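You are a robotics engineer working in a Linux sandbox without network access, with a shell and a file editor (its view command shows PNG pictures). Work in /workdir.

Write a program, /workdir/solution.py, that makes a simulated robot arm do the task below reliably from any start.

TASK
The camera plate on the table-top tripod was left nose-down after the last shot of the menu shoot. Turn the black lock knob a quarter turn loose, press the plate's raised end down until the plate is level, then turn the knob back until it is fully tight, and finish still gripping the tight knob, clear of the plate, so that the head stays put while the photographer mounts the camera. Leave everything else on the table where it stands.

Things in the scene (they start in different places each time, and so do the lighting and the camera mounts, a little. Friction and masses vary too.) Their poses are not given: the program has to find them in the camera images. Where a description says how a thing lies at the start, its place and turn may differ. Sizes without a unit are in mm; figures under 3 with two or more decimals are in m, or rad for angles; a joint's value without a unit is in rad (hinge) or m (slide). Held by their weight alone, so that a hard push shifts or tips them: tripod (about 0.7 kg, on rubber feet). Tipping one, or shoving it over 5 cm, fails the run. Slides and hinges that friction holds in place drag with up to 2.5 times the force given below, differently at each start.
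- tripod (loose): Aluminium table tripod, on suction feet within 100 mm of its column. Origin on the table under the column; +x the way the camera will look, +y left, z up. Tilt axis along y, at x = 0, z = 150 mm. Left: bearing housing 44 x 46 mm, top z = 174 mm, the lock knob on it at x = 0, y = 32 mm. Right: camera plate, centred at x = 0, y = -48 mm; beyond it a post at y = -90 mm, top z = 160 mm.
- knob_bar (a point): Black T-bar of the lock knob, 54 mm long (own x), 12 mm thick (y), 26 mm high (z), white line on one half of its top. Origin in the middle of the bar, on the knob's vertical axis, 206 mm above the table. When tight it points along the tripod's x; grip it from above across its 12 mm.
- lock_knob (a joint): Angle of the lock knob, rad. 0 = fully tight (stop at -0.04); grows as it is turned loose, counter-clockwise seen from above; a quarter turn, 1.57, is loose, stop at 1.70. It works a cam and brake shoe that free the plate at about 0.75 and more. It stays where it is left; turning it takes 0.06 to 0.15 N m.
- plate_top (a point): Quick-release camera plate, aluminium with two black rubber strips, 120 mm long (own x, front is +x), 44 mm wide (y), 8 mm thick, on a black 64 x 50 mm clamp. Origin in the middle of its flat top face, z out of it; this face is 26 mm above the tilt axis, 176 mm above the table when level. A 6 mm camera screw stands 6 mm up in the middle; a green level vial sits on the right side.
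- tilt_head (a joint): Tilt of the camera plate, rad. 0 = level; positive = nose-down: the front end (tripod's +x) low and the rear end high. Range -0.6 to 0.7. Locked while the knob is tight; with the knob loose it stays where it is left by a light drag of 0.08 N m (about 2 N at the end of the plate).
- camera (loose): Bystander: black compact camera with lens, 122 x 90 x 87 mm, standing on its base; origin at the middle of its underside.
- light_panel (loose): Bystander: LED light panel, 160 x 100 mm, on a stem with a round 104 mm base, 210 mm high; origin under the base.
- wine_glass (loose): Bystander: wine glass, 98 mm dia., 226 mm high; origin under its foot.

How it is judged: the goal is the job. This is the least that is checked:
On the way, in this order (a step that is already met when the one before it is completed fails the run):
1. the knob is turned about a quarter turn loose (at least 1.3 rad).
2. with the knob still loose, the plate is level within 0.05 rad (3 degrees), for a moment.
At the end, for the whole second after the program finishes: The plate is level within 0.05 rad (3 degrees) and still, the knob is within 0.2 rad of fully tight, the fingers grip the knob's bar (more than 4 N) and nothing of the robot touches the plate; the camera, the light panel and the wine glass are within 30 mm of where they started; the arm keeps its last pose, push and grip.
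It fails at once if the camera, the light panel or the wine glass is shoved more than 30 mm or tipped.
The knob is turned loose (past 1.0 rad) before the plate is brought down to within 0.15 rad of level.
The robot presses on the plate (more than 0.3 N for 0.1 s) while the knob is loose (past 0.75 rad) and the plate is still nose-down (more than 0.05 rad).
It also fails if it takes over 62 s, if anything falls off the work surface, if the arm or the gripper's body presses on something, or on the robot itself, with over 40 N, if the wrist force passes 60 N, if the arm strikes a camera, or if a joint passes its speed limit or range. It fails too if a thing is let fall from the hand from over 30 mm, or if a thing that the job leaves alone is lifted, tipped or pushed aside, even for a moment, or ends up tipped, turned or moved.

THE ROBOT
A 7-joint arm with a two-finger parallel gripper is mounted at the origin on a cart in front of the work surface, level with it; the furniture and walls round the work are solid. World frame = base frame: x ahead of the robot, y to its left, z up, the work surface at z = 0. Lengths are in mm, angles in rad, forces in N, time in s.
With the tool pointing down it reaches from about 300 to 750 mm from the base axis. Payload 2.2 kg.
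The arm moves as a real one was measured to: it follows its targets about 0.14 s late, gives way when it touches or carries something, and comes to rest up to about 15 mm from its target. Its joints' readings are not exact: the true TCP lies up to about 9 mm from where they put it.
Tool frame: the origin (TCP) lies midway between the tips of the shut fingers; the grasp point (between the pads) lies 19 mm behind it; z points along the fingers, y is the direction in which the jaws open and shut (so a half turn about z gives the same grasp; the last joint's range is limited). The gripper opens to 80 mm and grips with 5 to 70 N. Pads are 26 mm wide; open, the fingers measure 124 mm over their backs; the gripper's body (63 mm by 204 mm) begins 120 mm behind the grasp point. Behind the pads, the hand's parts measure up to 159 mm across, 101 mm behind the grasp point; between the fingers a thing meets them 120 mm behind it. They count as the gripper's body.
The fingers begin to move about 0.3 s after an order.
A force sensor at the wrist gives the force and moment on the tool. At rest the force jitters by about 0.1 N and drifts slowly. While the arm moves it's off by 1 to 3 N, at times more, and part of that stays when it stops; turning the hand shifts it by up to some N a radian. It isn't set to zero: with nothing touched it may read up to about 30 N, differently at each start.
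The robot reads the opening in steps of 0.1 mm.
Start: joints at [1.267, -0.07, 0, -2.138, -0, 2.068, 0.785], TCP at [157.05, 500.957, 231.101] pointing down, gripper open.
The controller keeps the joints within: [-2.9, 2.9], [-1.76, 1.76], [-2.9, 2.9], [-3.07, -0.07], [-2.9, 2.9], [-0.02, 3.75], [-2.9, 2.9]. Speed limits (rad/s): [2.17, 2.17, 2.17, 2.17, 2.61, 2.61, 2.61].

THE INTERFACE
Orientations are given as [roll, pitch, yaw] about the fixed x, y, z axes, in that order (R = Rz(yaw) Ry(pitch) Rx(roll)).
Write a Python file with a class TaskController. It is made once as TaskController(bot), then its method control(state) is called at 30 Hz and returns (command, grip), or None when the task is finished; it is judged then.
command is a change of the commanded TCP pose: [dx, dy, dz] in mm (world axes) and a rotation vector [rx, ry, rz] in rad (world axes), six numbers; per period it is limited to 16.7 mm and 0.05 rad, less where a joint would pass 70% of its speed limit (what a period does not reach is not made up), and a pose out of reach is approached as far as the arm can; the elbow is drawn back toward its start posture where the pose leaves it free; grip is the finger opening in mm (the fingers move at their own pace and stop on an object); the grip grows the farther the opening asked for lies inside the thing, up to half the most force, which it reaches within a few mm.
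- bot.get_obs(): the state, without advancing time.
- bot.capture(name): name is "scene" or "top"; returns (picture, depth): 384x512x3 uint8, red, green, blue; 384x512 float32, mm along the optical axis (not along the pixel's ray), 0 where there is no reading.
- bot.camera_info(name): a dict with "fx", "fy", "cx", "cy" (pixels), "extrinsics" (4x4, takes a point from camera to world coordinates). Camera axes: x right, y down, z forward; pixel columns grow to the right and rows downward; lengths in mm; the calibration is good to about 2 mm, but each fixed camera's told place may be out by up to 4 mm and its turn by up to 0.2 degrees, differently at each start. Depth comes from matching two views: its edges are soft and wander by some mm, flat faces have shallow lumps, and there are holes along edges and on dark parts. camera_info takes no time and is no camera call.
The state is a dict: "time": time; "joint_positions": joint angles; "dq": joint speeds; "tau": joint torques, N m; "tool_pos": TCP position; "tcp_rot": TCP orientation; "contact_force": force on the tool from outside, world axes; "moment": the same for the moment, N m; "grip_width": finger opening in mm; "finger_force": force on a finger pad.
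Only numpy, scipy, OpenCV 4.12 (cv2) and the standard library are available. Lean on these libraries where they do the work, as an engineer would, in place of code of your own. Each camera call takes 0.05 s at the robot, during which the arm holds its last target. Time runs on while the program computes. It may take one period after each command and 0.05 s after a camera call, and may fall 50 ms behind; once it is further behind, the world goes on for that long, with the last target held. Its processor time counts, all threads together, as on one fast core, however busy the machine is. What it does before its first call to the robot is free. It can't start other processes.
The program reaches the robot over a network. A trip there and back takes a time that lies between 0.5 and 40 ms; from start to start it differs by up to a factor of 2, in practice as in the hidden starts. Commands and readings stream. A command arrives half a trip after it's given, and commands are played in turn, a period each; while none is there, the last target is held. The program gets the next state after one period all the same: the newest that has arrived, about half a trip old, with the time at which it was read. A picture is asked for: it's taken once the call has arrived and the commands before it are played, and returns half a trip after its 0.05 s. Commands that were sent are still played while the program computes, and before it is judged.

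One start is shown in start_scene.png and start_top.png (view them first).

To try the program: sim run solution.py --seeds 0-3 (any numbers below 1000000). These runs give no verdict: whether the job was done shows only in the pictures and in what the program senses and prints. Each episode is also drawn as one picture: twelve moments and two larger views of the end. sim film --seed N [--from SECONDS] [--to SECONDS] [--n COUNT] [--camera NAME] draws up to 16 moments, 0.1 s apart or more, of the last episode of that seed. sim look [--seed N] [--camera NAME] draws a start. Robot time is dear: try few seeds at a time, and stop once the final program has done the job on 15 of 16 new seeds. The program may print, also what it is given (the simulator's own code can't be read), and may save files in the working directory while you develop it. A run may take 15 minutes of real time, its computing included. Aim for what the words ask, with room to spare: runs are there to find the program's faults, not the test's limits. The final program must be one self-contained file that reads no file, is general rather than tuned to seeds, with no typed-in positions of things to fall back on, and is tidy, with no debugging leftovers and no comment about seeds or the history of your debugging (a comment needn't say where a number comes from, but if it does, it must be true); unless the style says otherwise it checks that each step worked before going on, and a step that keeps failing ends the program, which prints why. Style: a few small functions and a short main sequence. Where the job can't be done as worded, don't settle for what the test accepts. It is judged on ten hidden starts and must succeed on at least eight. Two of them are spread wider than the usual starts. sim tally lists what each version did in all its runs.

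View /workdir/start_scene.png

View /workdir/start_top.png

```bash
cd /workdir; ls -la; sim --help; sim run --help; sim look --help; sim film --help; nproc; python3 -c "import matplotlib; print(matplotlib.__version__)"
```

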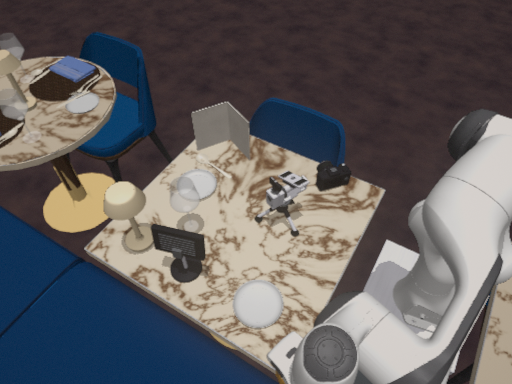

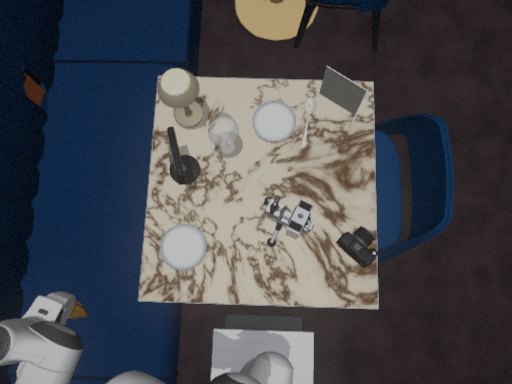

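```text
total 616
drwxr-xr-x  3 agent agent   4096 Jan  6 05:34 .
drwxr-xr-x 23 root  root    4096 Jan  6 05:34 ..
drwxr-xr-x  2 agent agent   4096 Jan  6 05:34 pics
-rw-r--r--  1 agent agent 289841 Jan  1  1970 start_scene.png
-rw-r--r--  1 agent agent 324902 Jan  1  1970 start_top.png
usage: sim [-h] {run,look,film,tally} ...

positional arguments:
  {run,look,film,tally}

options:
  -h, --help            show this help message and exit
usage: sim run [-h] [--seeds SEEDS] [--film] program

positional arguments:
  program

options:
  -h, --help     show this help message and exit
  --seeds SEEDS
  --film
usage: sim look [-h] [--seed SEED] [--camera CAMERA]

options:
  -h, --help       show this help message and exit
  --seed SEED
  --camera CAMERA
usage: sim film [-h] [--seed SEED] [--from START] [--to STOP] [--n N]
                [--camera CAMERA]

options:
  -h, --help       show this help message and exit
  --seed SEED
  --from START
  --to STOP
  --n N
  --camera CAMERA
4
Traceback (most recent call last):
  File "<string>", line 1, in <module>
    import matplotlib; print(matplotlib.__version__)
    ^^^^^^^^^^^^^^^^^
ModuleNotFoundError: No module named 'matplotlib'
```

```bash
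cd /workdir; mkdir -p dev data; cat > dev/cap.py <<'E'
import numpy as np, pickle, time, os
class TaskController:
    def __init__(s, bot):
        s.bot=bot
    def control(s, st):
        d={'st':st}
        for n in ('scene','top'):
            d[n]=[s.bot.capture(n) for _ in range(4)]
            d[n+'_info']=s.bot.camera_info(n)
        k=len([f for f in os.listdir('/workdir/data') if f.startswith('c')])
        tag=int(time.time()*1000)
        pickle.dump(d,open('/workdir/data/c%d.pkl'%tag,'wb'))
        print(tag,st,d['scene_info'],d['top_info'])
        return None
E
sim run dev/cap.py --seeds 0-1; ls data pics
```

```text
seed 0: ran (1.92 s)
  peaks (forces smoothed over 0.04 s; joint_speed as a share of its limit): {'wrist_N': 0.03, 'joint_speed': 0.0}
  printed:
    1799213706298 {'time': 0.0, 'joint_positions': array([ 1.26699493e+00, -6.94587874e-02, -1.08652752e-03, -2.13749875e+00,
           -2.19322844e-07,  2.06789478e+00,  7.85009469e-01]), 'dq': array([-0.00259641, -0.00085292, -0.00215683, -0.00023387,  0.00118682,
            0.00421346,  0.00032182]), 'tau': array([ 1.06805232e-01, -2.78647288e+01,  1.46227086e-01,  2.26470987e+01,
            5.60414064e-01,  2.39398156e+00, -1.15018326e-02]), 'tool_pos': array([157.64177031, 500.95709697, 230.99045096]), 'tcp_rot': array([-3.14151744e+00,  1.45226031e-04,  1.26590167e+00]), 'contact_force': array([ 2.39881001,  4.38995612, -7.33910677]), 'moment': array([ 0.10993631, -0.14474587, -0.05244172]), 'finger_force': 0.0, 'grip_width': 80.497} {'fx': 389.6881874794064, 'fy': 389.6881874794064, 'cx': 251.88548207781025, 'cy': 189.26311199389525, 'extrinsics': array([[-8.63013969e-01, -3.87373767e-01,  3.24266023e-01,
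             1.42972328e+02],
           [-5.04926445e-01,  6.81766337e-01, -5.29380720e-01,
             6.70230419e+02],
           [-1.60054554e-02, -6.20593447e-01, -7.83969132e-01,
             1.12363572e+03],
           [ 0.00000000e+00,  0.00000000e+00,  0.00000000e+00,
             1.00000000e+00]])} {'fx': 456.7015206432067, 'fy': 456.7015206432067, 'cx': 262.2441900407908, 'cy': 192.10370147809633, 'extrinsics': array([[-2.55703886e-03, -9.77001624e-01,  2.13216528e-01,
             2.91531590e+02],
           [-9.99995983e-01,  2.23741115e-03, -1.74036350e-03,
             3.45863471e+01],
           [ 1.22328493e-03, -2.13220122e-01, -9.77003420e-01,
             1.47721642e+03],
           [ 0.00000000e+00,  0.00000000e+00,  0.00000000e+00,
             1.00000000e+00]])}
seed 1: ran (1.87 s)
  peaks (forces smoothed over 0.04 s; joint_speed as a share of its limit): {'wrist_N': 0.03, 'joint_speed': 0.0}
  printed:
    1799213706322 {'time': 0.0, 'joint_positions': array([ 1.26700085e+00, -6.94533610e-02, -1.09478494e-03, -2.13750465e+00,
            1.45330016e-06,  2.06791044e+00,  7.84997766e-01]), 'dq': array([-0.00221612,  0.00011289,  0.00280485,  0.00201593,  0.00151327,
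            0.00223944,  0.00106689]), 'tau': array([ 1.11259508e-01, -2.78315848e+01,  1.62160637e-01,  2.26865529e+01,
            5.89938361e-01,  2.40671119e+00, -1.20207793e-02]), 'tool_pos': array([157.64305824, 500.95862562, 230.98623894]), 'tcp_rot': array([-3.14151540e+00,  1.40884446e-04,  1.26591025e+00]), 'contact_force': array([ 0.59280285, -4.3423272 , -1.8967308 ]), 'moment': array([-0.04577203,  0.00671977, -0.04610567]), 'finger_force': 0.0, 'grip_width': 80.497} {'fx': 389.6881874794064, 'fy': 389.6881874794064, 'cx': 251.88548207781025, 'cy': 189.26311199389525, 'extrinsics': array([[-8.34253187e-01, -4.30716964e-01,  3.44244850e-01,
             1.58278201e+02],
           [-5.51370684e-01,  6.55592483e-01, -5.15934942e-01,
             6.88031062e+02],
           [-3.46240407e-03, -6.20226888e-01, -7.84414826e-01,
             1.12822028e+03],
           [ 0.00000000e+00,  0.00000000e+00,  0.00000000e+00,
             1.00000000e+00]])} {'fx': 456.7015206432067, 'fy': 456.7015206432067, 'cx': 262.2441900407908, 'cy': 192.10370147809633, 'extrinsics': array([[-1.90492368e-02, -9.81594429e-01,  1.90025007e-01,
             2.93781373e+02],
           [-9.99810444e-01,  1.79367131e-02, -7.57294158e-03,
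             2.31407839e+01],
           [ 4.02513322e-03, -1.90133246e-01, -9.81750043e-01,
             1.47432066e+03],
           [ 0.00000000e+00,  0.00000000e+00,  0.00000000e+00,
             1.00000000e+00]])}
2 run
data:
c1799213706298.pkl
c1799213706322.pkl

pics:
```

```bash
cd /workdir; sim run dev/cap.py --seeds 2-9 | grep -v '^  ' ; ls data; cat > dev/v.py <<'E'
import numpy as np, pickle, glob, cv2, sys
def cloud(dep,info):
    v,u=np.mgrid[:384,:512]
    P=np.stack([(u-info['cx'])/info['fx']*dep,(v-info['cy'])/info['fy']*dep,dep],-1)
    E=info['extrinsics']; return P@E[:3,:3].T+E[:3,3]
def proj(p,info):
    E=info['extrinsics']; q=(np.asarray(p,float)-E[:3,3])@E[:3,:3]
    return np.stack([q[...,0]/q[...,2]*info['fx']+info['cx'],q[...,1]/q[...,2]*info['fy']+info['cy']],-1)
F=sorted(glob.glob('/workdir/data/c*.pkl'))
if __name__=='__main__':
    rows=[]
    for f in F:
        d=pickle.load(open(f,'rb'))
        rows.append(d['top'][0][0][40:340,110:420])
    cv2.imwrite('pics/a.png',np.vstack([np.hstack(rows[:5]),np.hstack(rows[5:10])])[...,::-1])
    d=pickle.load(open(F[0],'rb'))
    ims=[]
    for n in('top','scene'):
        P=cloud(d[n][0][1],d[n+'_info'])
        h=cv2.applyColorMap(np.clip((P[...,2]+20)/260*255,0,255).astype(np.uint8),cv2.COLORMAP_TURBO);h[d[n][0][1]==0]=0
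        ims.append(np.hstack([d[n][0][0][...,::-1],h]))
        print(np.std(np.array([x[1] for x in d[n]])[:,200:220,200:220],0).mean(),np.std(np.array([x[0] for x in d[n]],float),0).mean())
    cv2.imwrite('pics/b.png',cv2.resize(np.vstack(ims),None,fx=1.5,fy=1.5))
E
python3 dev/v.py
```

View /workdir/pics/a.png

View /workdir/pics/b.png

```text
seed 2: ran (1.92 s)
seed 3: ran (1.84 s)
seed 4: ran (1.85 s)
seed 5: ran (1.9 s)
seed 6: ran (1.91 s)
seed 7: ran (1.87 s)
seed 8: ran (1.82 s)
seed 9: ran (1.9 s)
8 run
c1799213706298.pkl
c1799213706322.pkl
c1799213723733.pkl
c1799213724930.pkl
c1799213724985.pkl
c1799213725501.pkl
c1799213730613.pkl
c1799213732524.pkl
c1799213733826.pkl
c1799213735080.pkl
15.655793 1.60030393037741
13.060416 0.7392590610080548
```

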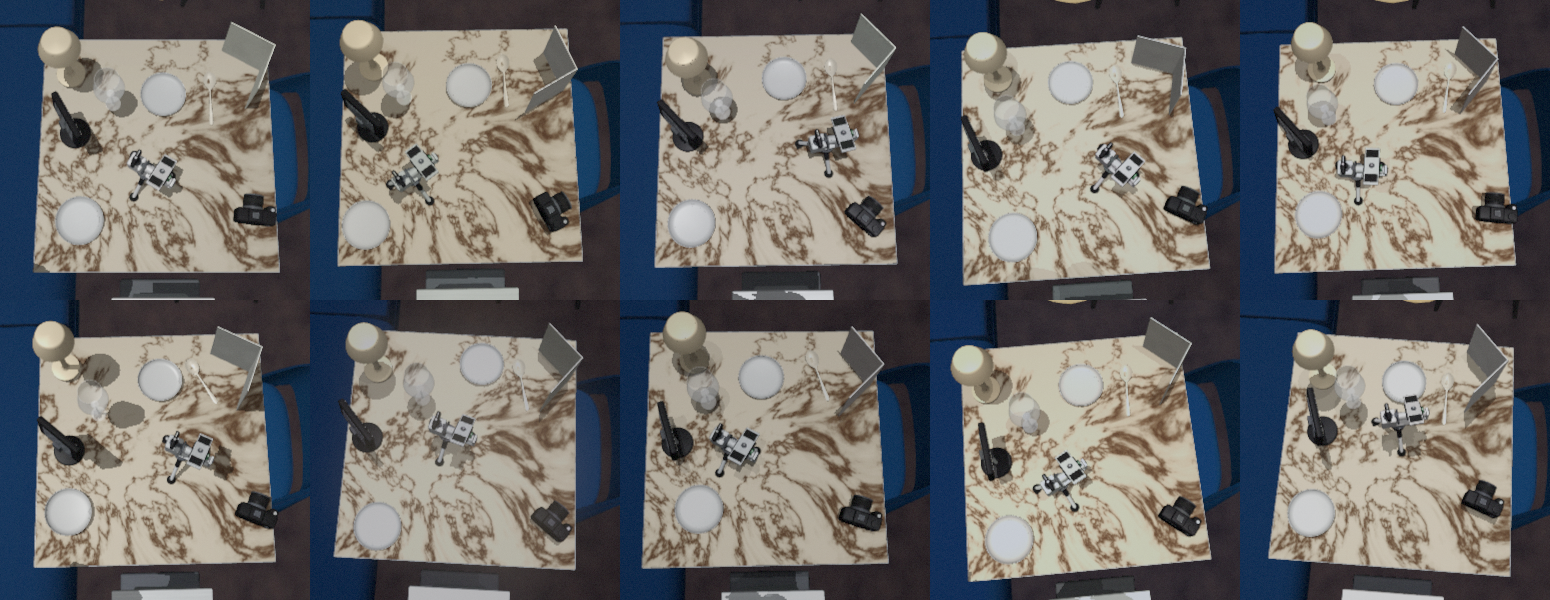

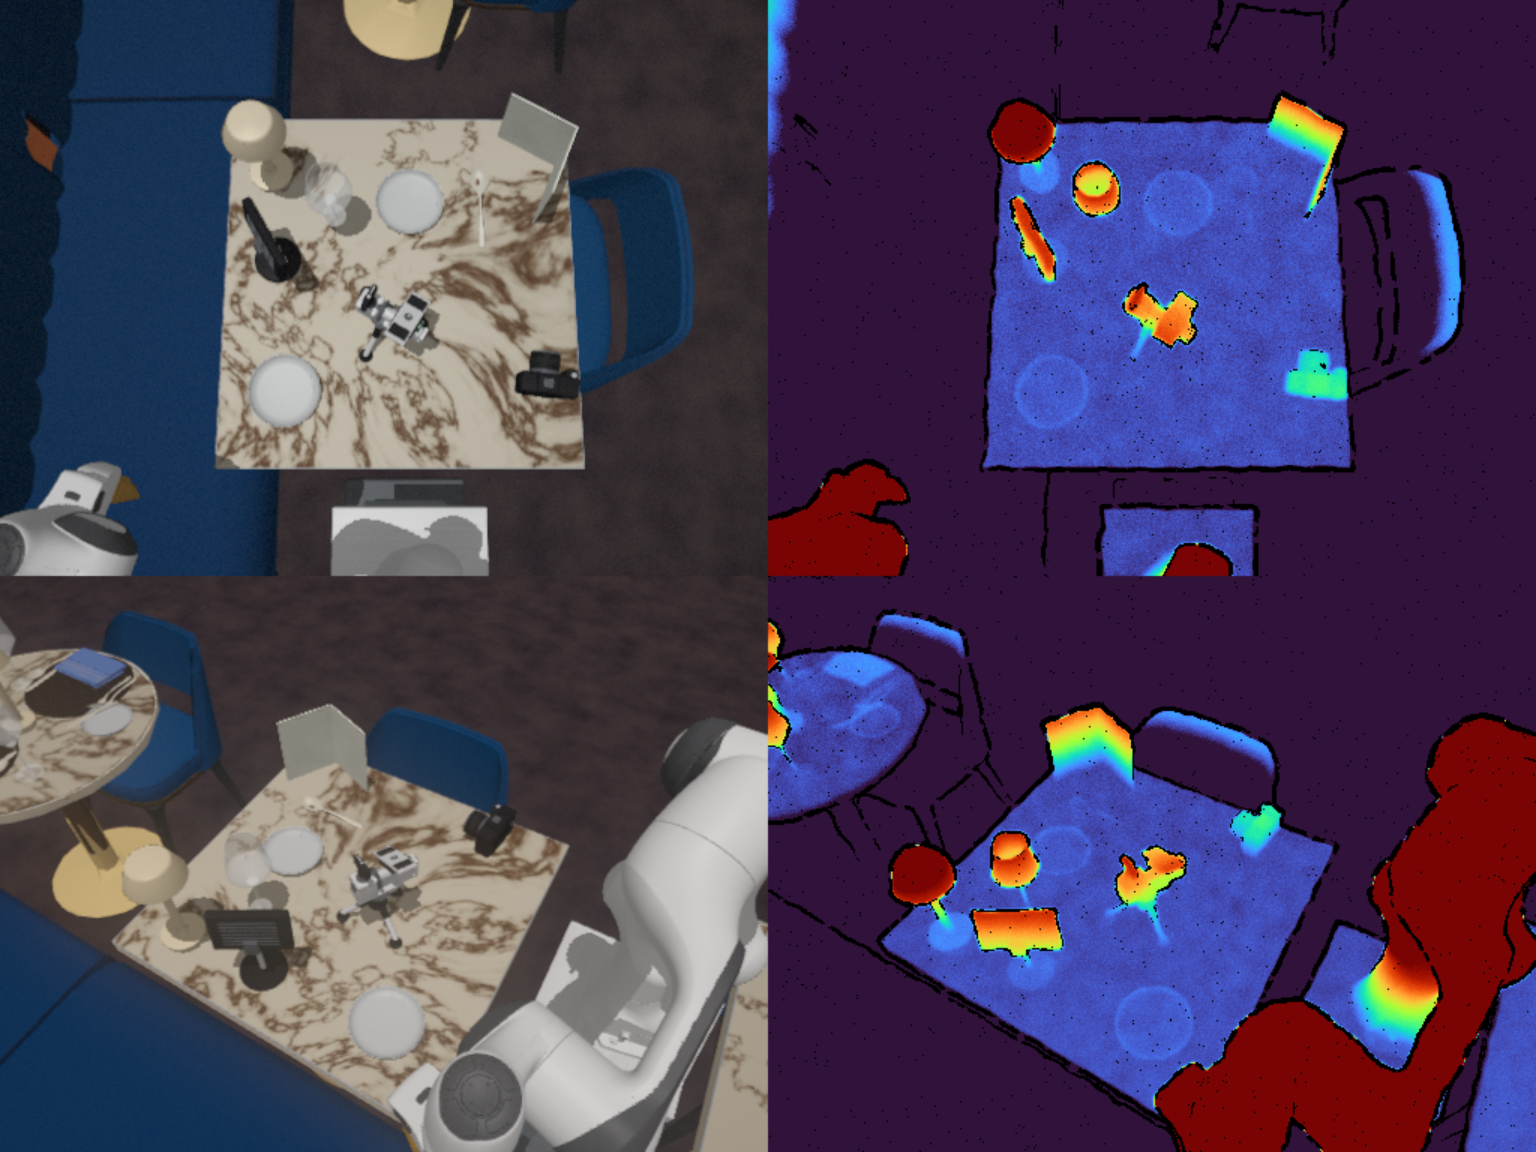

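```bash
cd /workdir; cat > dev/z.py <<'E'
from v import *
from scipy import ndimage as ni
rows=[]
for f in F[:10]:
    d=pickle.load(open(f,'rb'))
    def med(n):
        D=np.array([x[1] for x in d[n]]);D[D==0]=np.nan
        return np.nan_to_num(np.nanmedian(D,0))
    P=cloud(med('top'),d['top_info'])
    m=(P[...,2]>120)&(P[...,2]<240)&(P[...,0]>350)&(P[...,0]<750)&(abs(P[...,1])<200)
    l,n=ni.label(m);k=np.argmax(np.bincount(l[l>0]));c=P[l==k].mean(0);print(c)
    ims=[]
    for n in('top','scene'):
        u,v=proj(c-[0,0,20],d[n+'_info']).astype(int)
        P=cloud(med(n),d[n+'_info'])
        h=cv2.applyColorMap(np.clip((P[...,2]-110)/120*255,0,255).astype(np.uint8),cv2.COLORMAP_TURBO);h[med(n)==0]=0
        im=np.mean([x[0] for x in d[n]],0).astype(np.uint8)[...,::-1]
        ims+= [cv2.resize(im[v-36:v+36,u-36:u+36],None,fx=6,fy=6,interpolation=cv2.INTER_CUBIC),cv2.resize(h[v-36:v+36,u-36:u+36],None,fx=6,fy=6,interpolation=cv2.INTER_NEAREST)]
    rows.append(np.hstack(ims))
cv2.imwrite('pics/a.png',np.vstack(rows[:3]));cv2.imwrite('pics/b.png',np.vstack(rows[3:6]))
E
python3 dev/z.py 2>/dev/null
```

View /workdir/pics/a.png

View /workdir/pics/b.png

```text
[523.68777766  29.69153176 170.13271633]
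[502.97204869 143.23170878 168.89535174]
[ 602.61110138 -153.51642696  167.88210423]
[534.04313975 -98.71778633 166.18245682]
[525.04574297 101.48177102 163.64684968]
[565.54735486 -96.73532164 166.08097969]
[621.71475921  38.69661732 170.8724816 ]
[581.48645025 104.53924569 171.5755088 ]
[509.17263545  68.51450698 171.15507833]
[689.37198241   4.53808185 168.26037581]
```

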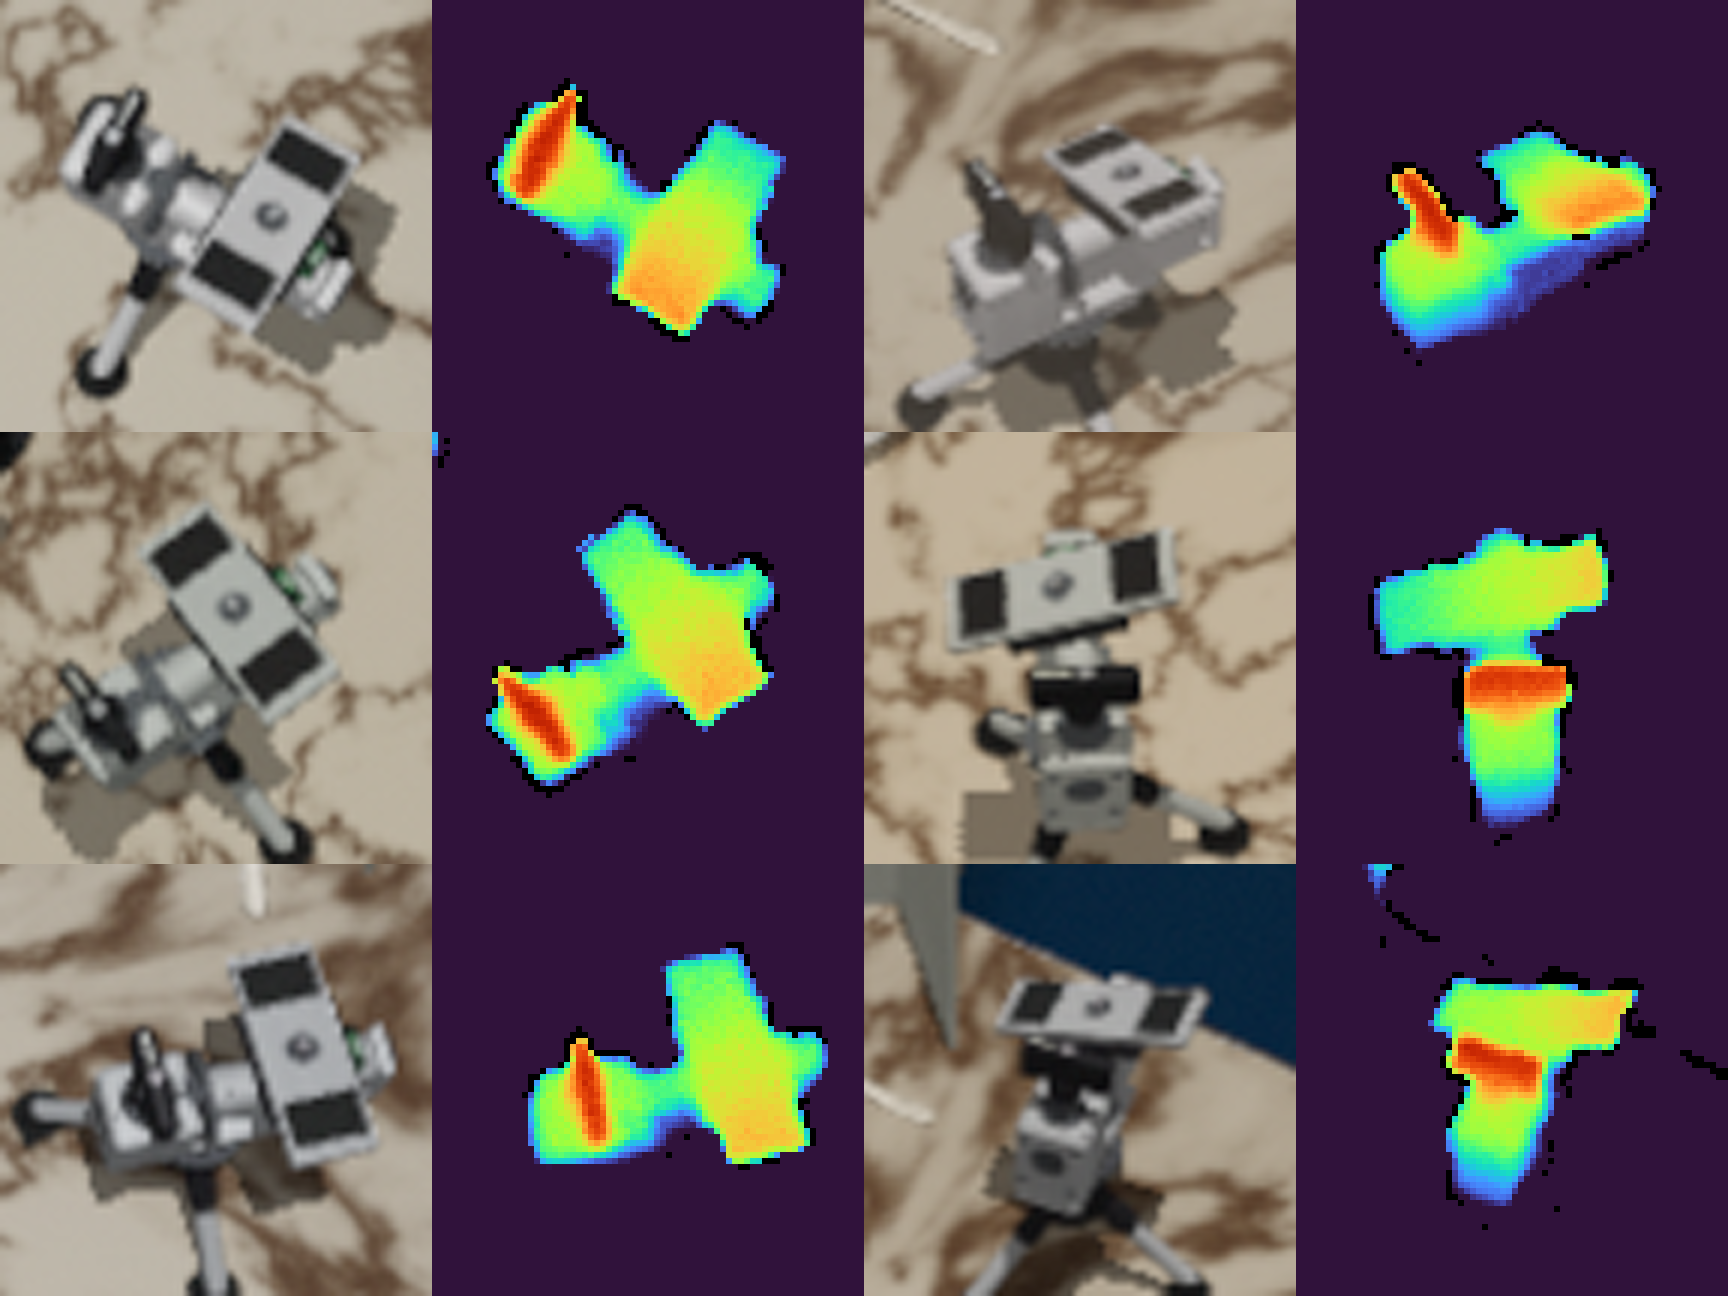

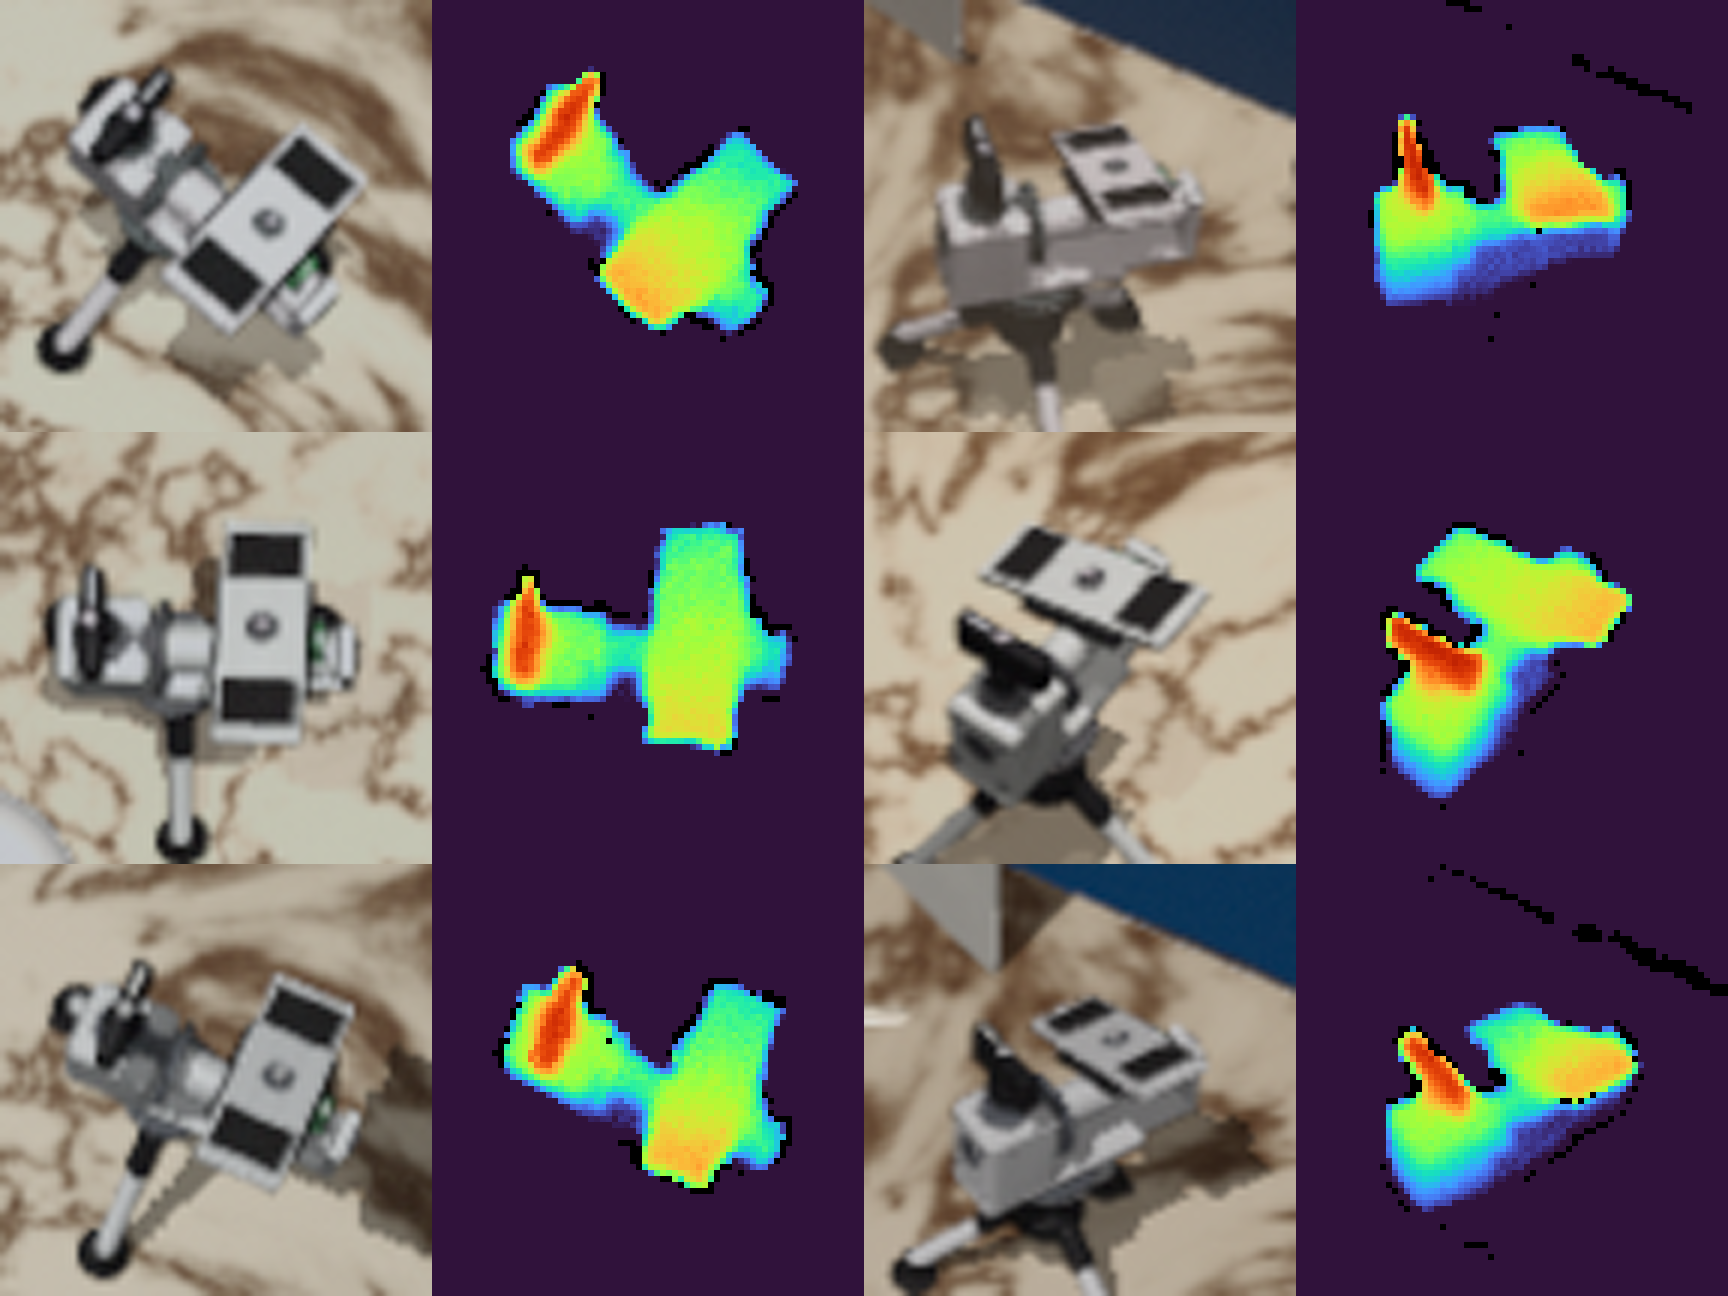

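```bash
cd /workdir; cat > dev/fit.py <<'E'
from v import *
from scipy import ndimage as ni, optimize as op, special as sp
from scipy.spatial.transform import Rotation as Rot
import time, warnings; warnings.simplefilter('ignore')
def view(d,n):
    D=np.array([x[1] for x in d[n]]);D[D==0]=np.nan
    return dict(rgb=np.mean([x[0] for x in d[n]],0).astype(np.float32),P=cloud(np.nanmedian(D,0),d[n+'_info']),info=d[n+'_info'])
def coarse(P):
    cell=4.;o=np.array([200,-450.]);N=220
    p=P[np.isfinite(P[...,2])]; ij=np.round((p[:,:2]-o)/cell).astype(int); ok=((ij>=0)&(ij<N)).all(1)
    H=np.zeros((N,N),np.float32);np.maximum.at(H,tuple(ij[ok].T),p[ok,2]);H=np.clip(H,100,260)-100
    gx,gy=np.mgrid[-27:28,-27:28]*cell
    best=[]
    for yaw in np.radians(np.arange(-180,180,6)):
        x=gx*np.cos(yaw)+gy*np.sin(yaw);y=-gx*np.sin(yaw)+gy*np.cos(yaw)
        T=np.zeros_like(x)
        for hx,y0,y1,z in((15,-95,32,160+0*x),(22,9,55,174+0*x),(27,26,38,219+0*x),(58,-70,-26,177-.3*x)):
            m=(abs(x)<hx)&(y>y0)&(y<y1);T[m]=z[m]-100
        s=cv2.matchTemplate(H,T.astype(np.float32),cv2.TM_SQDIFF)/(T**2).sum()
        k=np.unravel_index(s.argmin(),s.shape);best.append((s[k],*(o+(np.array(k)+27)*cell),yaw))
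    return min(best)
def frame(x,y,yaw,t,dz=0):
    Rz=Rot.from_euler('z',yaw).as_matrix();R=Rz@Rot.from_euler('y',t).as_matrix()
    return R,np.array([x,y,150+dz])+Rz@[0,-48,0]+26*R[:,2]
def samp(V,pose,L):
    R,c=frame(*pose);uv=proj(L@R.T+c,V['info'])
    return ni.map_coordinates(V['rgb'].mean(2) if 'g' not in V else V['g'],[uv[...,1],uv[...,0]],order=1)
def grid(a,b,s):
    X,Y=np.meshgrid(np.arange(-a,a+.01,s),np.arange(-b,b+.01,s));return np.stack([X,Y,0*X],-1)
def box(v,a,b,s): return sp.ndtr((v-a)/s)-sp.ndtr((v-b)/s)
L=grid(58,20,2).reshape(-1,3);L=L[np.hypot(L[:,0],L[:,1])>14]
def res(V,pose,geo,s):
    T=box(abs(L[:,0]),geo[0],geo[1],s)*box(L[:,1],-geo[2],geo[2],s)
    g=samp(V,pose,L);g=(g-g.mean())/g.std();T=(T-T.mean())/T.std();return g+T
if __name__=='__main__':
    ims=[];out=[]
    for f in F:
        d=pickle.load(open(f,'rb'));Vs=[view(d,n) for n in('top','scene')]
        for V in Vs:V['g']=V['rgb'].mean(2)
        t=time.time();c=coarse(Vs[0]['P']);t=time.time()-t
        p=np.array([c[1],c[2],c[1],c[2],c[3],.3])
        for s in(5,2):
            r=op.least_squares(lambda p:np.r_[res(Vs[0],[*p[:2],*p[4:]],(29,55,19),s),res(Vs[1],[*p[2:]],(29,55,19),s)],p,x_scale=[1,1,1,1,.02,.02]);p=r.x
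        o=[]
        for i,V in enumerate(Vs):
            pose=[*p[2*i:2*i+2],*p[4:]];R,c0=frame(*pose);q=(V['P']-c0)@R
            m=(abs(q[...,0])<52)&(abs(q[...,1])<15)&(abs(q[...,2])<15)
            a=np.polyfit(q[m][:,0],q[m][:,2],1)
            P=V['P'];tb=P[(np.hypot(P[...,0]-p[0],P[...,1]-p[1])<200)&(abs(P[...,2])<15)][:,2]
            o+=[a[0],a[1],np.median(tb)]
            ims.append(samp(V,pose,grid(75,35,.25)))
        print(np.round(c,2),np.round(p,3),round(r.cost,1),np.round(o,3));out.append(p)
    np.save('data/p.npy',out)
    cv2.imwrite('pics/a.png',np.vstack([np.hstack([np.mean(ims[::2],0),np.mean(ims[1::2],0)])]+[np.hstack(ims[2*i:2*i+2]) for i in range(4)]))
    A=np.mean(ims[::2],0);print(A[100:180].mean(0)[::4].round());print(A[:,110:150].mean(1)[::4].round())
E
python3 dev/fit.py
```

View /workdir/pics/a.png

```text
[ 2.20e-01  5.36e+02  5.00e+01 -5.20e-01] [ 5.35137e+02  5.23510e+01  5.26534e+02  5.28650e+01 -5.40000e-01
  4.88000e-01] 66.0 [0.044 1.06  2.206 0.016 0.036 1.736]
[1.70e-01 4.88e+02 1.66e+02 6.30e-01] [4.86414e+02 1.67551e+02 4.90802e+02 1.65308e+02 6.08000e-01 4.01000e-01] 50.5 [ 0.069  0.323  1.357  0.103 -4.174 -2.759]
[ 2.00e-01  6.00e+02 -1.46e+02  3.10e-01] [ 5.99247e+02 -1.44270e+02  6.02336e+02 -1.43604e+02  1.85000e-01
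  3.25000e-01] 68.4 [ 0.036 -0.657  0.275  0.088  1.008  1.629]
[ 2.10e-01  5.52e+02 -8.20e+01 -7.30e-01] [ 5.51932e+02 -7.82900e+01  5.57739e+02 -8.12080e+01 -7.91000e-01
  4.28000e-01] 91.3 [ 0.037 -2.836 -0.424  0.04   1.484  3.303]
[1.80e-01 5.28e+02 1.26e+02 0.00e+00] [ 5.26157e+02  1.29022e+02  5.31445e+02  1.28424e+02 -7.60000e-02
  3.13000e-01] 50.0 [ 0.078 -5.103 -5.083  0.067  1.16   3.28 ]
[ 2.20e-01  5.76e+02 -7.80e+01 -3.10e-01] [ 5.74092e+02 -7.43330e+01  5.68099e+02 -6.63120e+01 -4.60000e-01
  4.33000e-01] 75.3 [ 0.065 -3.463 -1.595  0.024 -2.797  0.373]
[ 3.70e-01  6.28e+02  6.20e+01 -3.10e-01] [ 6.29210e+02  6.23560e+01  6.32732e+02  6.27080e+01 -3.12000e-01
  5.21000e-01] 75.1 [ 7.100e-02  2.480e+00  5.123e+00  5.000e-03 -1.810e+00  1.056e+00]
[ 2.40e-01  5.96e+02  1.26e+02 -4.20e-01] [ 5.93163e+02  1.28159e+02  5.88173e+02  1.29164e+02 -5.11000e-01
  3.60000e-01] 47.3 [ 0.03   2.825  5.611  0.034 -0.249  1.699]
[2.0e-01 5.0e+02 8.6e+01 5.2e-01] [4.98910e+02 8.90430e+01 5.05154e+02 8.75540e+01 4.77000e-01 5.24000e-01] 44.5 [0.027 1.155 5.187 0.087 2.395 3.412]
[2.60e-01 6.88e+02 2.60e+01 3.10e-01] [6.87470e+02 2.55220e+01 6.79865e+02 2.72970e+01 2.17000e-01 4.72000e-01] 52.3 [ 0.026 -1.467  0.747  0.089  0.935  0.399]
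[147. 146. 144. 142. 141. 140. 139. 139. 139. 142. 147. 155. 164. 171.
 176. 179. 178. 173. 164. 150. 133. 112.  91.  71.  55.  44.  40.  39.
  39.  39.  39.  39.  39.  39.  39.  39.  39.  39.  39.  39.  39.  39.
  42.  50.  62.  81. 104. 128. 148. 162. 171. 177. 181. 183. 183. 183.
 183. 183. 183. 183. 183. 183. 182. 180. 176. 171. 164. 155. 145. 135.
 126. 119. 115. 115. 116. 120. 123. 127. 130. 135. 140. 147. 154. 161.
 167. 173. 177. 180. 182. 183. 183. 183. 183. 183. 183. 183. 183. 182.
 180. 176. 168. 157. 143. 125. 104.  84.  65.  53.  45.  41.  39.  39.
  39.  39.  39.  38.  38.  38.  38.  39.  39.  39.  39.  39.  41.  46.
  54.  69.  89. 111. 133. 149. 160. 167. 169. 169. 168. 166. 164. 163.
 162. 162. 162. 161. 161. 161. 160. 160. 159. 158. 157.]
[120. 119. 118. 118. 120. 122. 123. 122. 120. 115. 112. 114. 124. 134.
 136. 127. 110.  89.  69.  53.  43.  39.  38.  39.  39.  39.  38.  38.
  38.  39.  39.  39.  39.  39.  39.  39.  39.  39.  39.  39.  39.  39.
  39.  39.  39.  38.  38.  38.  38.  39.  43.  58.  84. 113. 130. 134.
 131. 126. 121. 119. 120. 125. 130. 133. 135. 135. 135. 133. 131. 129.
 129.]
[ WARN:0@2.454] global loadsave.cpp:1063 imwrite_ Unsupported depth image for selected encoder is fallbacked to CV_8U.
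```

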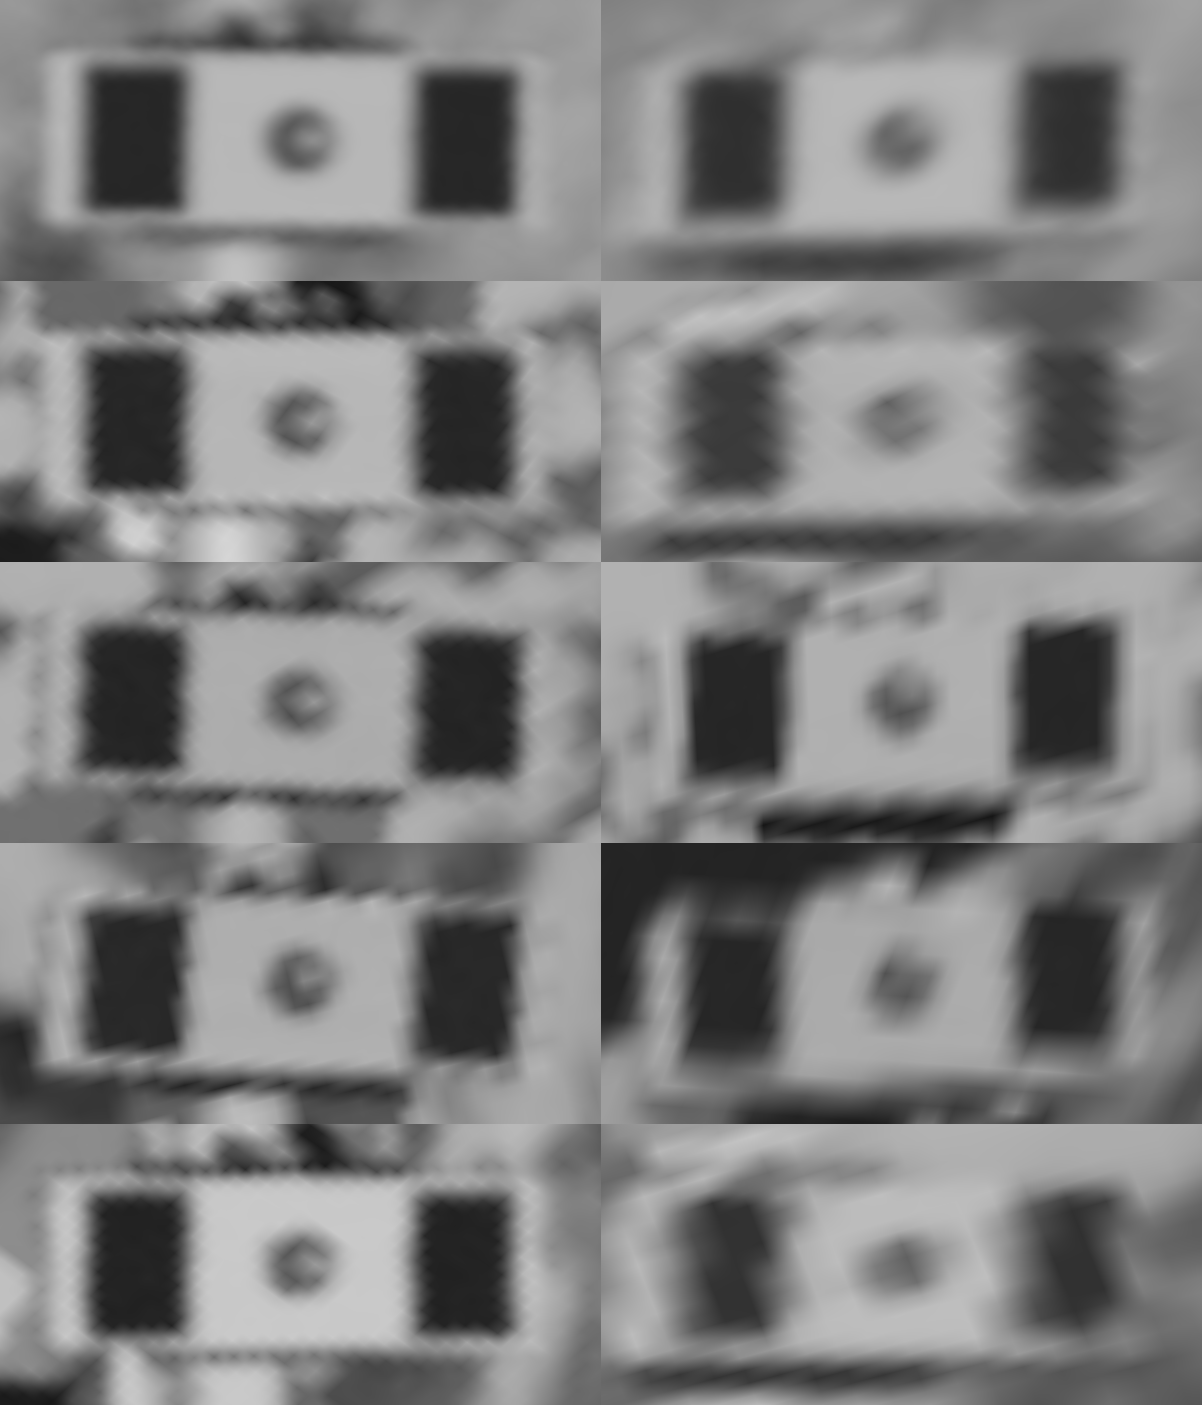

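```bash
cd /workdir; cat > dev/fit2.py <<'E'
from fit import *
np.set_printoptions(suppress=True,precision=3,linewidth=170)
def onplane(uv,info,pose):
    R,c=frame(*pose);E=info['extrinsics']
    r=np.c_[(uv[:,0]-info['cx'])/info['fx'],(uv[:,1]-info['cy'])/info['fy'],np.ones(len(uv))]@E[:3,:3].T@R
    o=(E[:3,3]-c)@R;return o[:2]-r[:,:2]*(o[2]/r[:,2:])
def pix(V,pose):
    R,c=frame(*pose);u,v=proj(c,V['info']).astype(int)
    uv=np.mgrid[u-30:u+30,v-30:v+30].reshape(2,-1).T;q=onplane(uv,V['info'],pose)
    m=(abs(q[:,0])<57)&(abs(q[:,1])<20)&(np.hypot(*q.T)>16)
    J=onplane(np.array([[u,v],[u+1,v],[u,v+1]]),V['info'],pose);s=np.hypot(*(J[1:]-J[0]))
    return uv[m],V['g'][uv[m,1],uv[m,0]],s
def res2(V,S,pose,geo):
    uv,g,s=S;q=onplane(uv,V['info'],pose);s=s*geo[3]
    T=box(abs(q[:,0]),geo[0],geo[1],s[0])*box(q[:,1],-geo[2],geo[2],s[1])
    return (g-g.mean())/g.std()+(T-T.mean())/T.std()
if __name__=='__main__':
  ps=np.load('data/p.npy');VV=[]
  for f in F[:10]:
    d=pickle.load(open(f,'rb'));Vs=[view(d,n) for n in('top','scene')];VV.append(Vs)
  for gam in(1,2.2):
    for Vs in VV:
        for V in Vs:V['g']=V['rgb'].mean(2)**gam
    x=np.r_[28,52,18,.6,ps.ravel()]
    for it in range(3):
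        ps_=x[4:].reshape(-1,6)
        SS=[[pix(V,[*p[2*i:2*i+2],*p[4:]]) for i,V in enumerate(Vs)] for Vs,p in zip(VV,ps_)]
        def f(x): return np.concatenate([res2(V,S[i],[*p[2*i:2*i+2],*p[4:]],x[:4]) for Vs,S,p in zip(VV,SS,x[4:].reshape(-1,6)) for i,V in enumerate(Vs)])
        r=op.least_squares(f,x,x_scale='jac');x=r.x
    print(gam,x[:4],r.cost)
    for Vs,S,p in zip(VV,SS,x[4:].reshape(-1,6)):
        o=[]
        for i,V in enumerate(Vs):
            pose=[*p[2*i:2*i+2],*p[4:]];R,c0=frame(*pose);q=(V['P']-c0)@R
            m=(abs(q[...,0])<48)&(abs(q[...,1])<15)&(abs(q[...,2])<15)
            a=np.polyfit(q[m][:,0],q[m][:,2],1)
            r=op.least_squares(lambda z:res2(V,S[i],z,x[:4]),pose,x_scale='jac')
            o+=[a[0],*(r.x-pose)[2:],r.fun.std()]
        print(p,np.array(o))
    np.save('data/p%d.npy'%gam,x)
E
python3 dev/fit2.py
```

```text
1 [27.761 52.154 18.562  0.58 ] 46.743027627577696
[535.542  51.996 526.609  52.179  -0.535   0.451] [ 0.005  0.003 -0.002  0.09  -0.022 -0.01   0.002  0.182]
[486.891 167.604 491.09  165.736   0.634   0.323] [-0.006 -0.001 -0.002  0.1    0.031  0.001  0.001  0.118]
[ 599.122 -144.491  602.185 -144.401    0.221    0.255] [-0.039 -0.     0.004  0.104  0.014  0.002 -0.004  0.159]
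[552.308 -78.665 558.16  -81.415  -0.788   0.396] [ 0.005 -0.002  0.005  0.091  0.004  0.009 -0.004  0.17 ]
[526.834 128.777 531.938 128.258  -0.063   0.254] [ 0.018  0.001  0.006  0.104  0.021  0.002 -0.003  0.111]
[574.145 -74.647 568.06  -66.709  -0.449   0.396] [ 0.025 -0.    -0.004  0.123 -0.026 -0.001  0.002  0.188]
[629.658  62.202 633.041  62.327  -0.31    0.489] [ 0.044 -0.002 -0.001  0.128 -0.032  0.005 -0.     0.196]
[593.835 127.804 588.628 128.722  -0.508   0.317] [-0.008 -0.001 -0.007  0.091 -0.014 -0.002  0.003  0.145]
[499.051  88.754 505.15   87.594   0.501   0.464] [-0.033 -0.001  0.003  0.12   0.024  0.008 -0.007  0.136]
[687.429  25.218 679.652  27.497   0.237   0.428] [-0.018 -0.001 -0.002  0.131  0.051  0.004  0.001  0.158]
2.2 [26.785 52.997 19.473  0.577] 56.51417473163811
[535.482  51.845 526.57   52.095  -0.535   0.448] [ 0.003  0.004 -0.002  0.096 -0.025 -0.01   0.002  0.205]
[486.808 167.477 491.064 165.807   0.636   0.323] [-0.006 -0.003 -0.003  0.113  0.029  0.004  0.001  0.136]
[ 599.069 -144.694  602.191 -144.001    0.222    0.252] [-0.042 -0.001  0.005  0.104  0.012  0.009 -0.008  0.195]
[552.34  -78.759 558.259 -81.266  -0.788   0.393] [ 0.001 -0.004  0.005  0.094  0.001  0.013 -0.005  0.205]
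[526.52  128.73  531.78  128.525  -0.058   0.251] [ 0.016  0.     0.003  0.101  0.015  0.001 -0.002  0.122]
[574.063 -74.863 567.987 -66.842  -0.45    0.394] [ 0.024 -0.001 -0.003  0.133 -0.028  0.003  0.001  0.233]
[629.539  61.978 633.03   62.331  -0.309   0.487] [ 0.041 -0.002  0.     0.119 -0.034  0.004 -0.001  0.222]
[593.791 127.668 588.575 128.699  -0.508   0.315] [-0.007 -0.001 -0.008  0.087 -0.016 -0.     0.003  0.167]
[498.961  88.563 505.182  87.488   0.503   0.464] [-0.034 -0.003  0.002  0.116  0.023  0.009 -0.006  0.17 ]
[687.378  24.891 679.648  27.589   0.238   0.426] [-0.02  -0.002 -0.001  0.133  0.05   0.006  0.     0.169]
```

```bash
cd /workdir; cat > dev/hover.py <<'E'
import numpy as np, pickle, time, os, sys
sys.path.insert(0,'/workdir/dev')
from scipy.spatial.transform import Rotation as Rot
import cv2
def cloud(dep,info):
    v,u=np.mgrid[:384,:512]
    P=np.stack([(u-info['cx'])/info['fx']*dep,(v-info['cy'])/info['fy']*dep,dep],-1)
    E=info['extrinsics']; return P@E[:3,:3].T+E[:3,3]
def coarse(P):
    cell=4.;o=np.array([200,-450.]);N=220
    p=P[np.isfinite(P[...,2])]; ij=np.round((p[:,:2]-o)/cell).astype(int); ok=((ij>=0)&(ij<N)).all(1)
    H=np.zeros((N,N),np.float32);np.maximum.at(H,tuple(ij[ok].T),p[ok,2]);H=np.clip(H,100,260)-100
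    gx,gy=np.mgrid[-27:28,-27:28]*cell
    best=[]
    for yaw in np.radians(np.arange(-180,180,6)):
        x=gx*np.cos(yaw)+gy*np.sin(yaw);y=-gx*np.sin(yaw)+gy*np.cos(yaw)
        T=np.zeros_like(x)
        for hx,y0,y1,z in((15,-95,32,160+0*x),(22,9,55,174+0*x),(27,26,38,219+0*x),(58,-70,-26,177-.3*x)):
            m=(abs(x)<hx)&(y>y0)&(y<y1);T[m]=z[m]-100
        s=cv2.matchTemplate(H,T.astype(np.float32),cv2.TM_SQDIFF)/(T**2).sum()
        k=np.unravel_index(s.argmin(),s.shape);best.append((s[k],*(o+(np.array(k)+27)*cell),yaw))
    return min(best)
class TaskController:
    def __init__(s, bot):
        s.bot=bot;s.g=s.main();s.log=[];s.shots=[];s.grip=80
    def control(s, st):
        s.st=st
        r=next(s.g,None)
        s.log.append((st,s.p.copy(),s.yaw))
        if r is None: pickle.dump((s.log,s.shots),open('/workdir/data/h%d.pkl'%(time.time()*1000),'wb'))
        return r
    def move(s,p,yaw,T):
        n=int(T*30);p0=s.p.copy();y0=s.yaw
        for i in range(1,n+1):
            u=i/n;u=u**3*(10-15*u+6*u*u)
            q=p0+(p-p0)*u;y=y0+(yaw-y0)*u
            c=np.r_[q-s.p,0,0,y-s.yaw];s.p=q;s.yaw=y
            yield c,s.grip
    def shot(s):
        d={'st':s.st}
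        for n in ('scene','top'):
            d[n]=[s.bot.capture(n) for _ in range(3)]
            d[n+'_info']=s.bot.camera_info(n)
        s.shots.append(d)
    def main(s):
        s.p=s.st['tool_pos'].copy();s.yaw=s.st['tcp_rot'][2]
        s.shot()
        c=coarse(cloud(s.shots[0]['top'][0][1],s.shots[0]['top_info']));print(c)
        o=np.array([c[1],c[2],0]);yaw=c[3];R=Rot.from_euler('z',yaw).as_matrix()
        yield from s.move(s.p+[0,0,70],s.yaw,.8)
        s.grip=0
        yield from s.move(o+R@[0,32,300],yaw,3)
        for loc,dy,g in(([0,32,250],0,0),([0,32,250],0,40),([0,32,250],1.57,40),([0,32,250],1.57,0),([-45,-45,250],1.57,0),([-45,-45,250],0,0)):
            s.grip=g
            yield from s.move(o+R@loc,yaw+dy,2)
            yield from s.move(s.p,s.yaw,1)
            s.shot()
        # slow staircase in free air
        for d in ([0,0,10],[0,0,-10],[10,0,0],[-10,0,0],[0,10,0],[0,-10,0]):
            yield from s.move(s.p+d,s.yaw,2)
E
sim run dev/hover.py --seeds 0-2; ls pics data
```

```text
seed 0: ran (38.43 s, 0.07 s of it while the program computed)
  peaks (forces smoothed over 0.04 s; joint_speed as a share of its limit): {'wrist_N': 1.08, 'joint_speed': 0.55}
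  printed:
    (np.float64(0.22554169904380447), np.float64(536.0), np.float64(50.0), np.float64(-0.4188790204786391))
seed 1: ran (38.23 s, 0.17 s of it while the program computed)
  peaks (forces smoothed over 0.04 s; joint_speed as a share of its limit): {'wrist_N': 1.07, 'joint_speed': 0.56}
  printed:
    (np.float64(0.19572042744649343), np.float64(488.0), np.float64(166.0), np.float64(0.7330382858376184))
seed 2: ran (38.42 s, 0.06 s of it while the program computed)
  peaks (forces smoothed over 0.04 s; joint_speed as a share of its limit): {'wrist_N': 1.06, 'joint_speed': 0.55}
  printed:
    (np.float64(0.2534913033717777), np.float64(572.0), np.float64(-78.0), np.float64(-0.3141592653589793))
seed 0 drawn, picture: /workdir/pics/film_13_0.png
seed 1 drawn, picture: /workdir/pics/film_13_1.png
seed 2 drawn, picture: /workdir/pics/film_13_2.png
3 run
data:
c1799213706298.pkl
c1799213706322.pkl
c1799213723733.pkl
c1799213724930.pkl
c1799213724985.pkl
c1799213725501.pkl
c1799213730613.pkl
c1799213732524.pkl
c1799213733826.pkl
c1799213735080.pkl
h1799213878111.pkl
h1799213878343.pkl
h1799213879726.pkl
p.npy
p1.npy
p2.npy

pics:
a.png
b.png
film_13_0.png
film_13_1.png
film_13_2.png
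```

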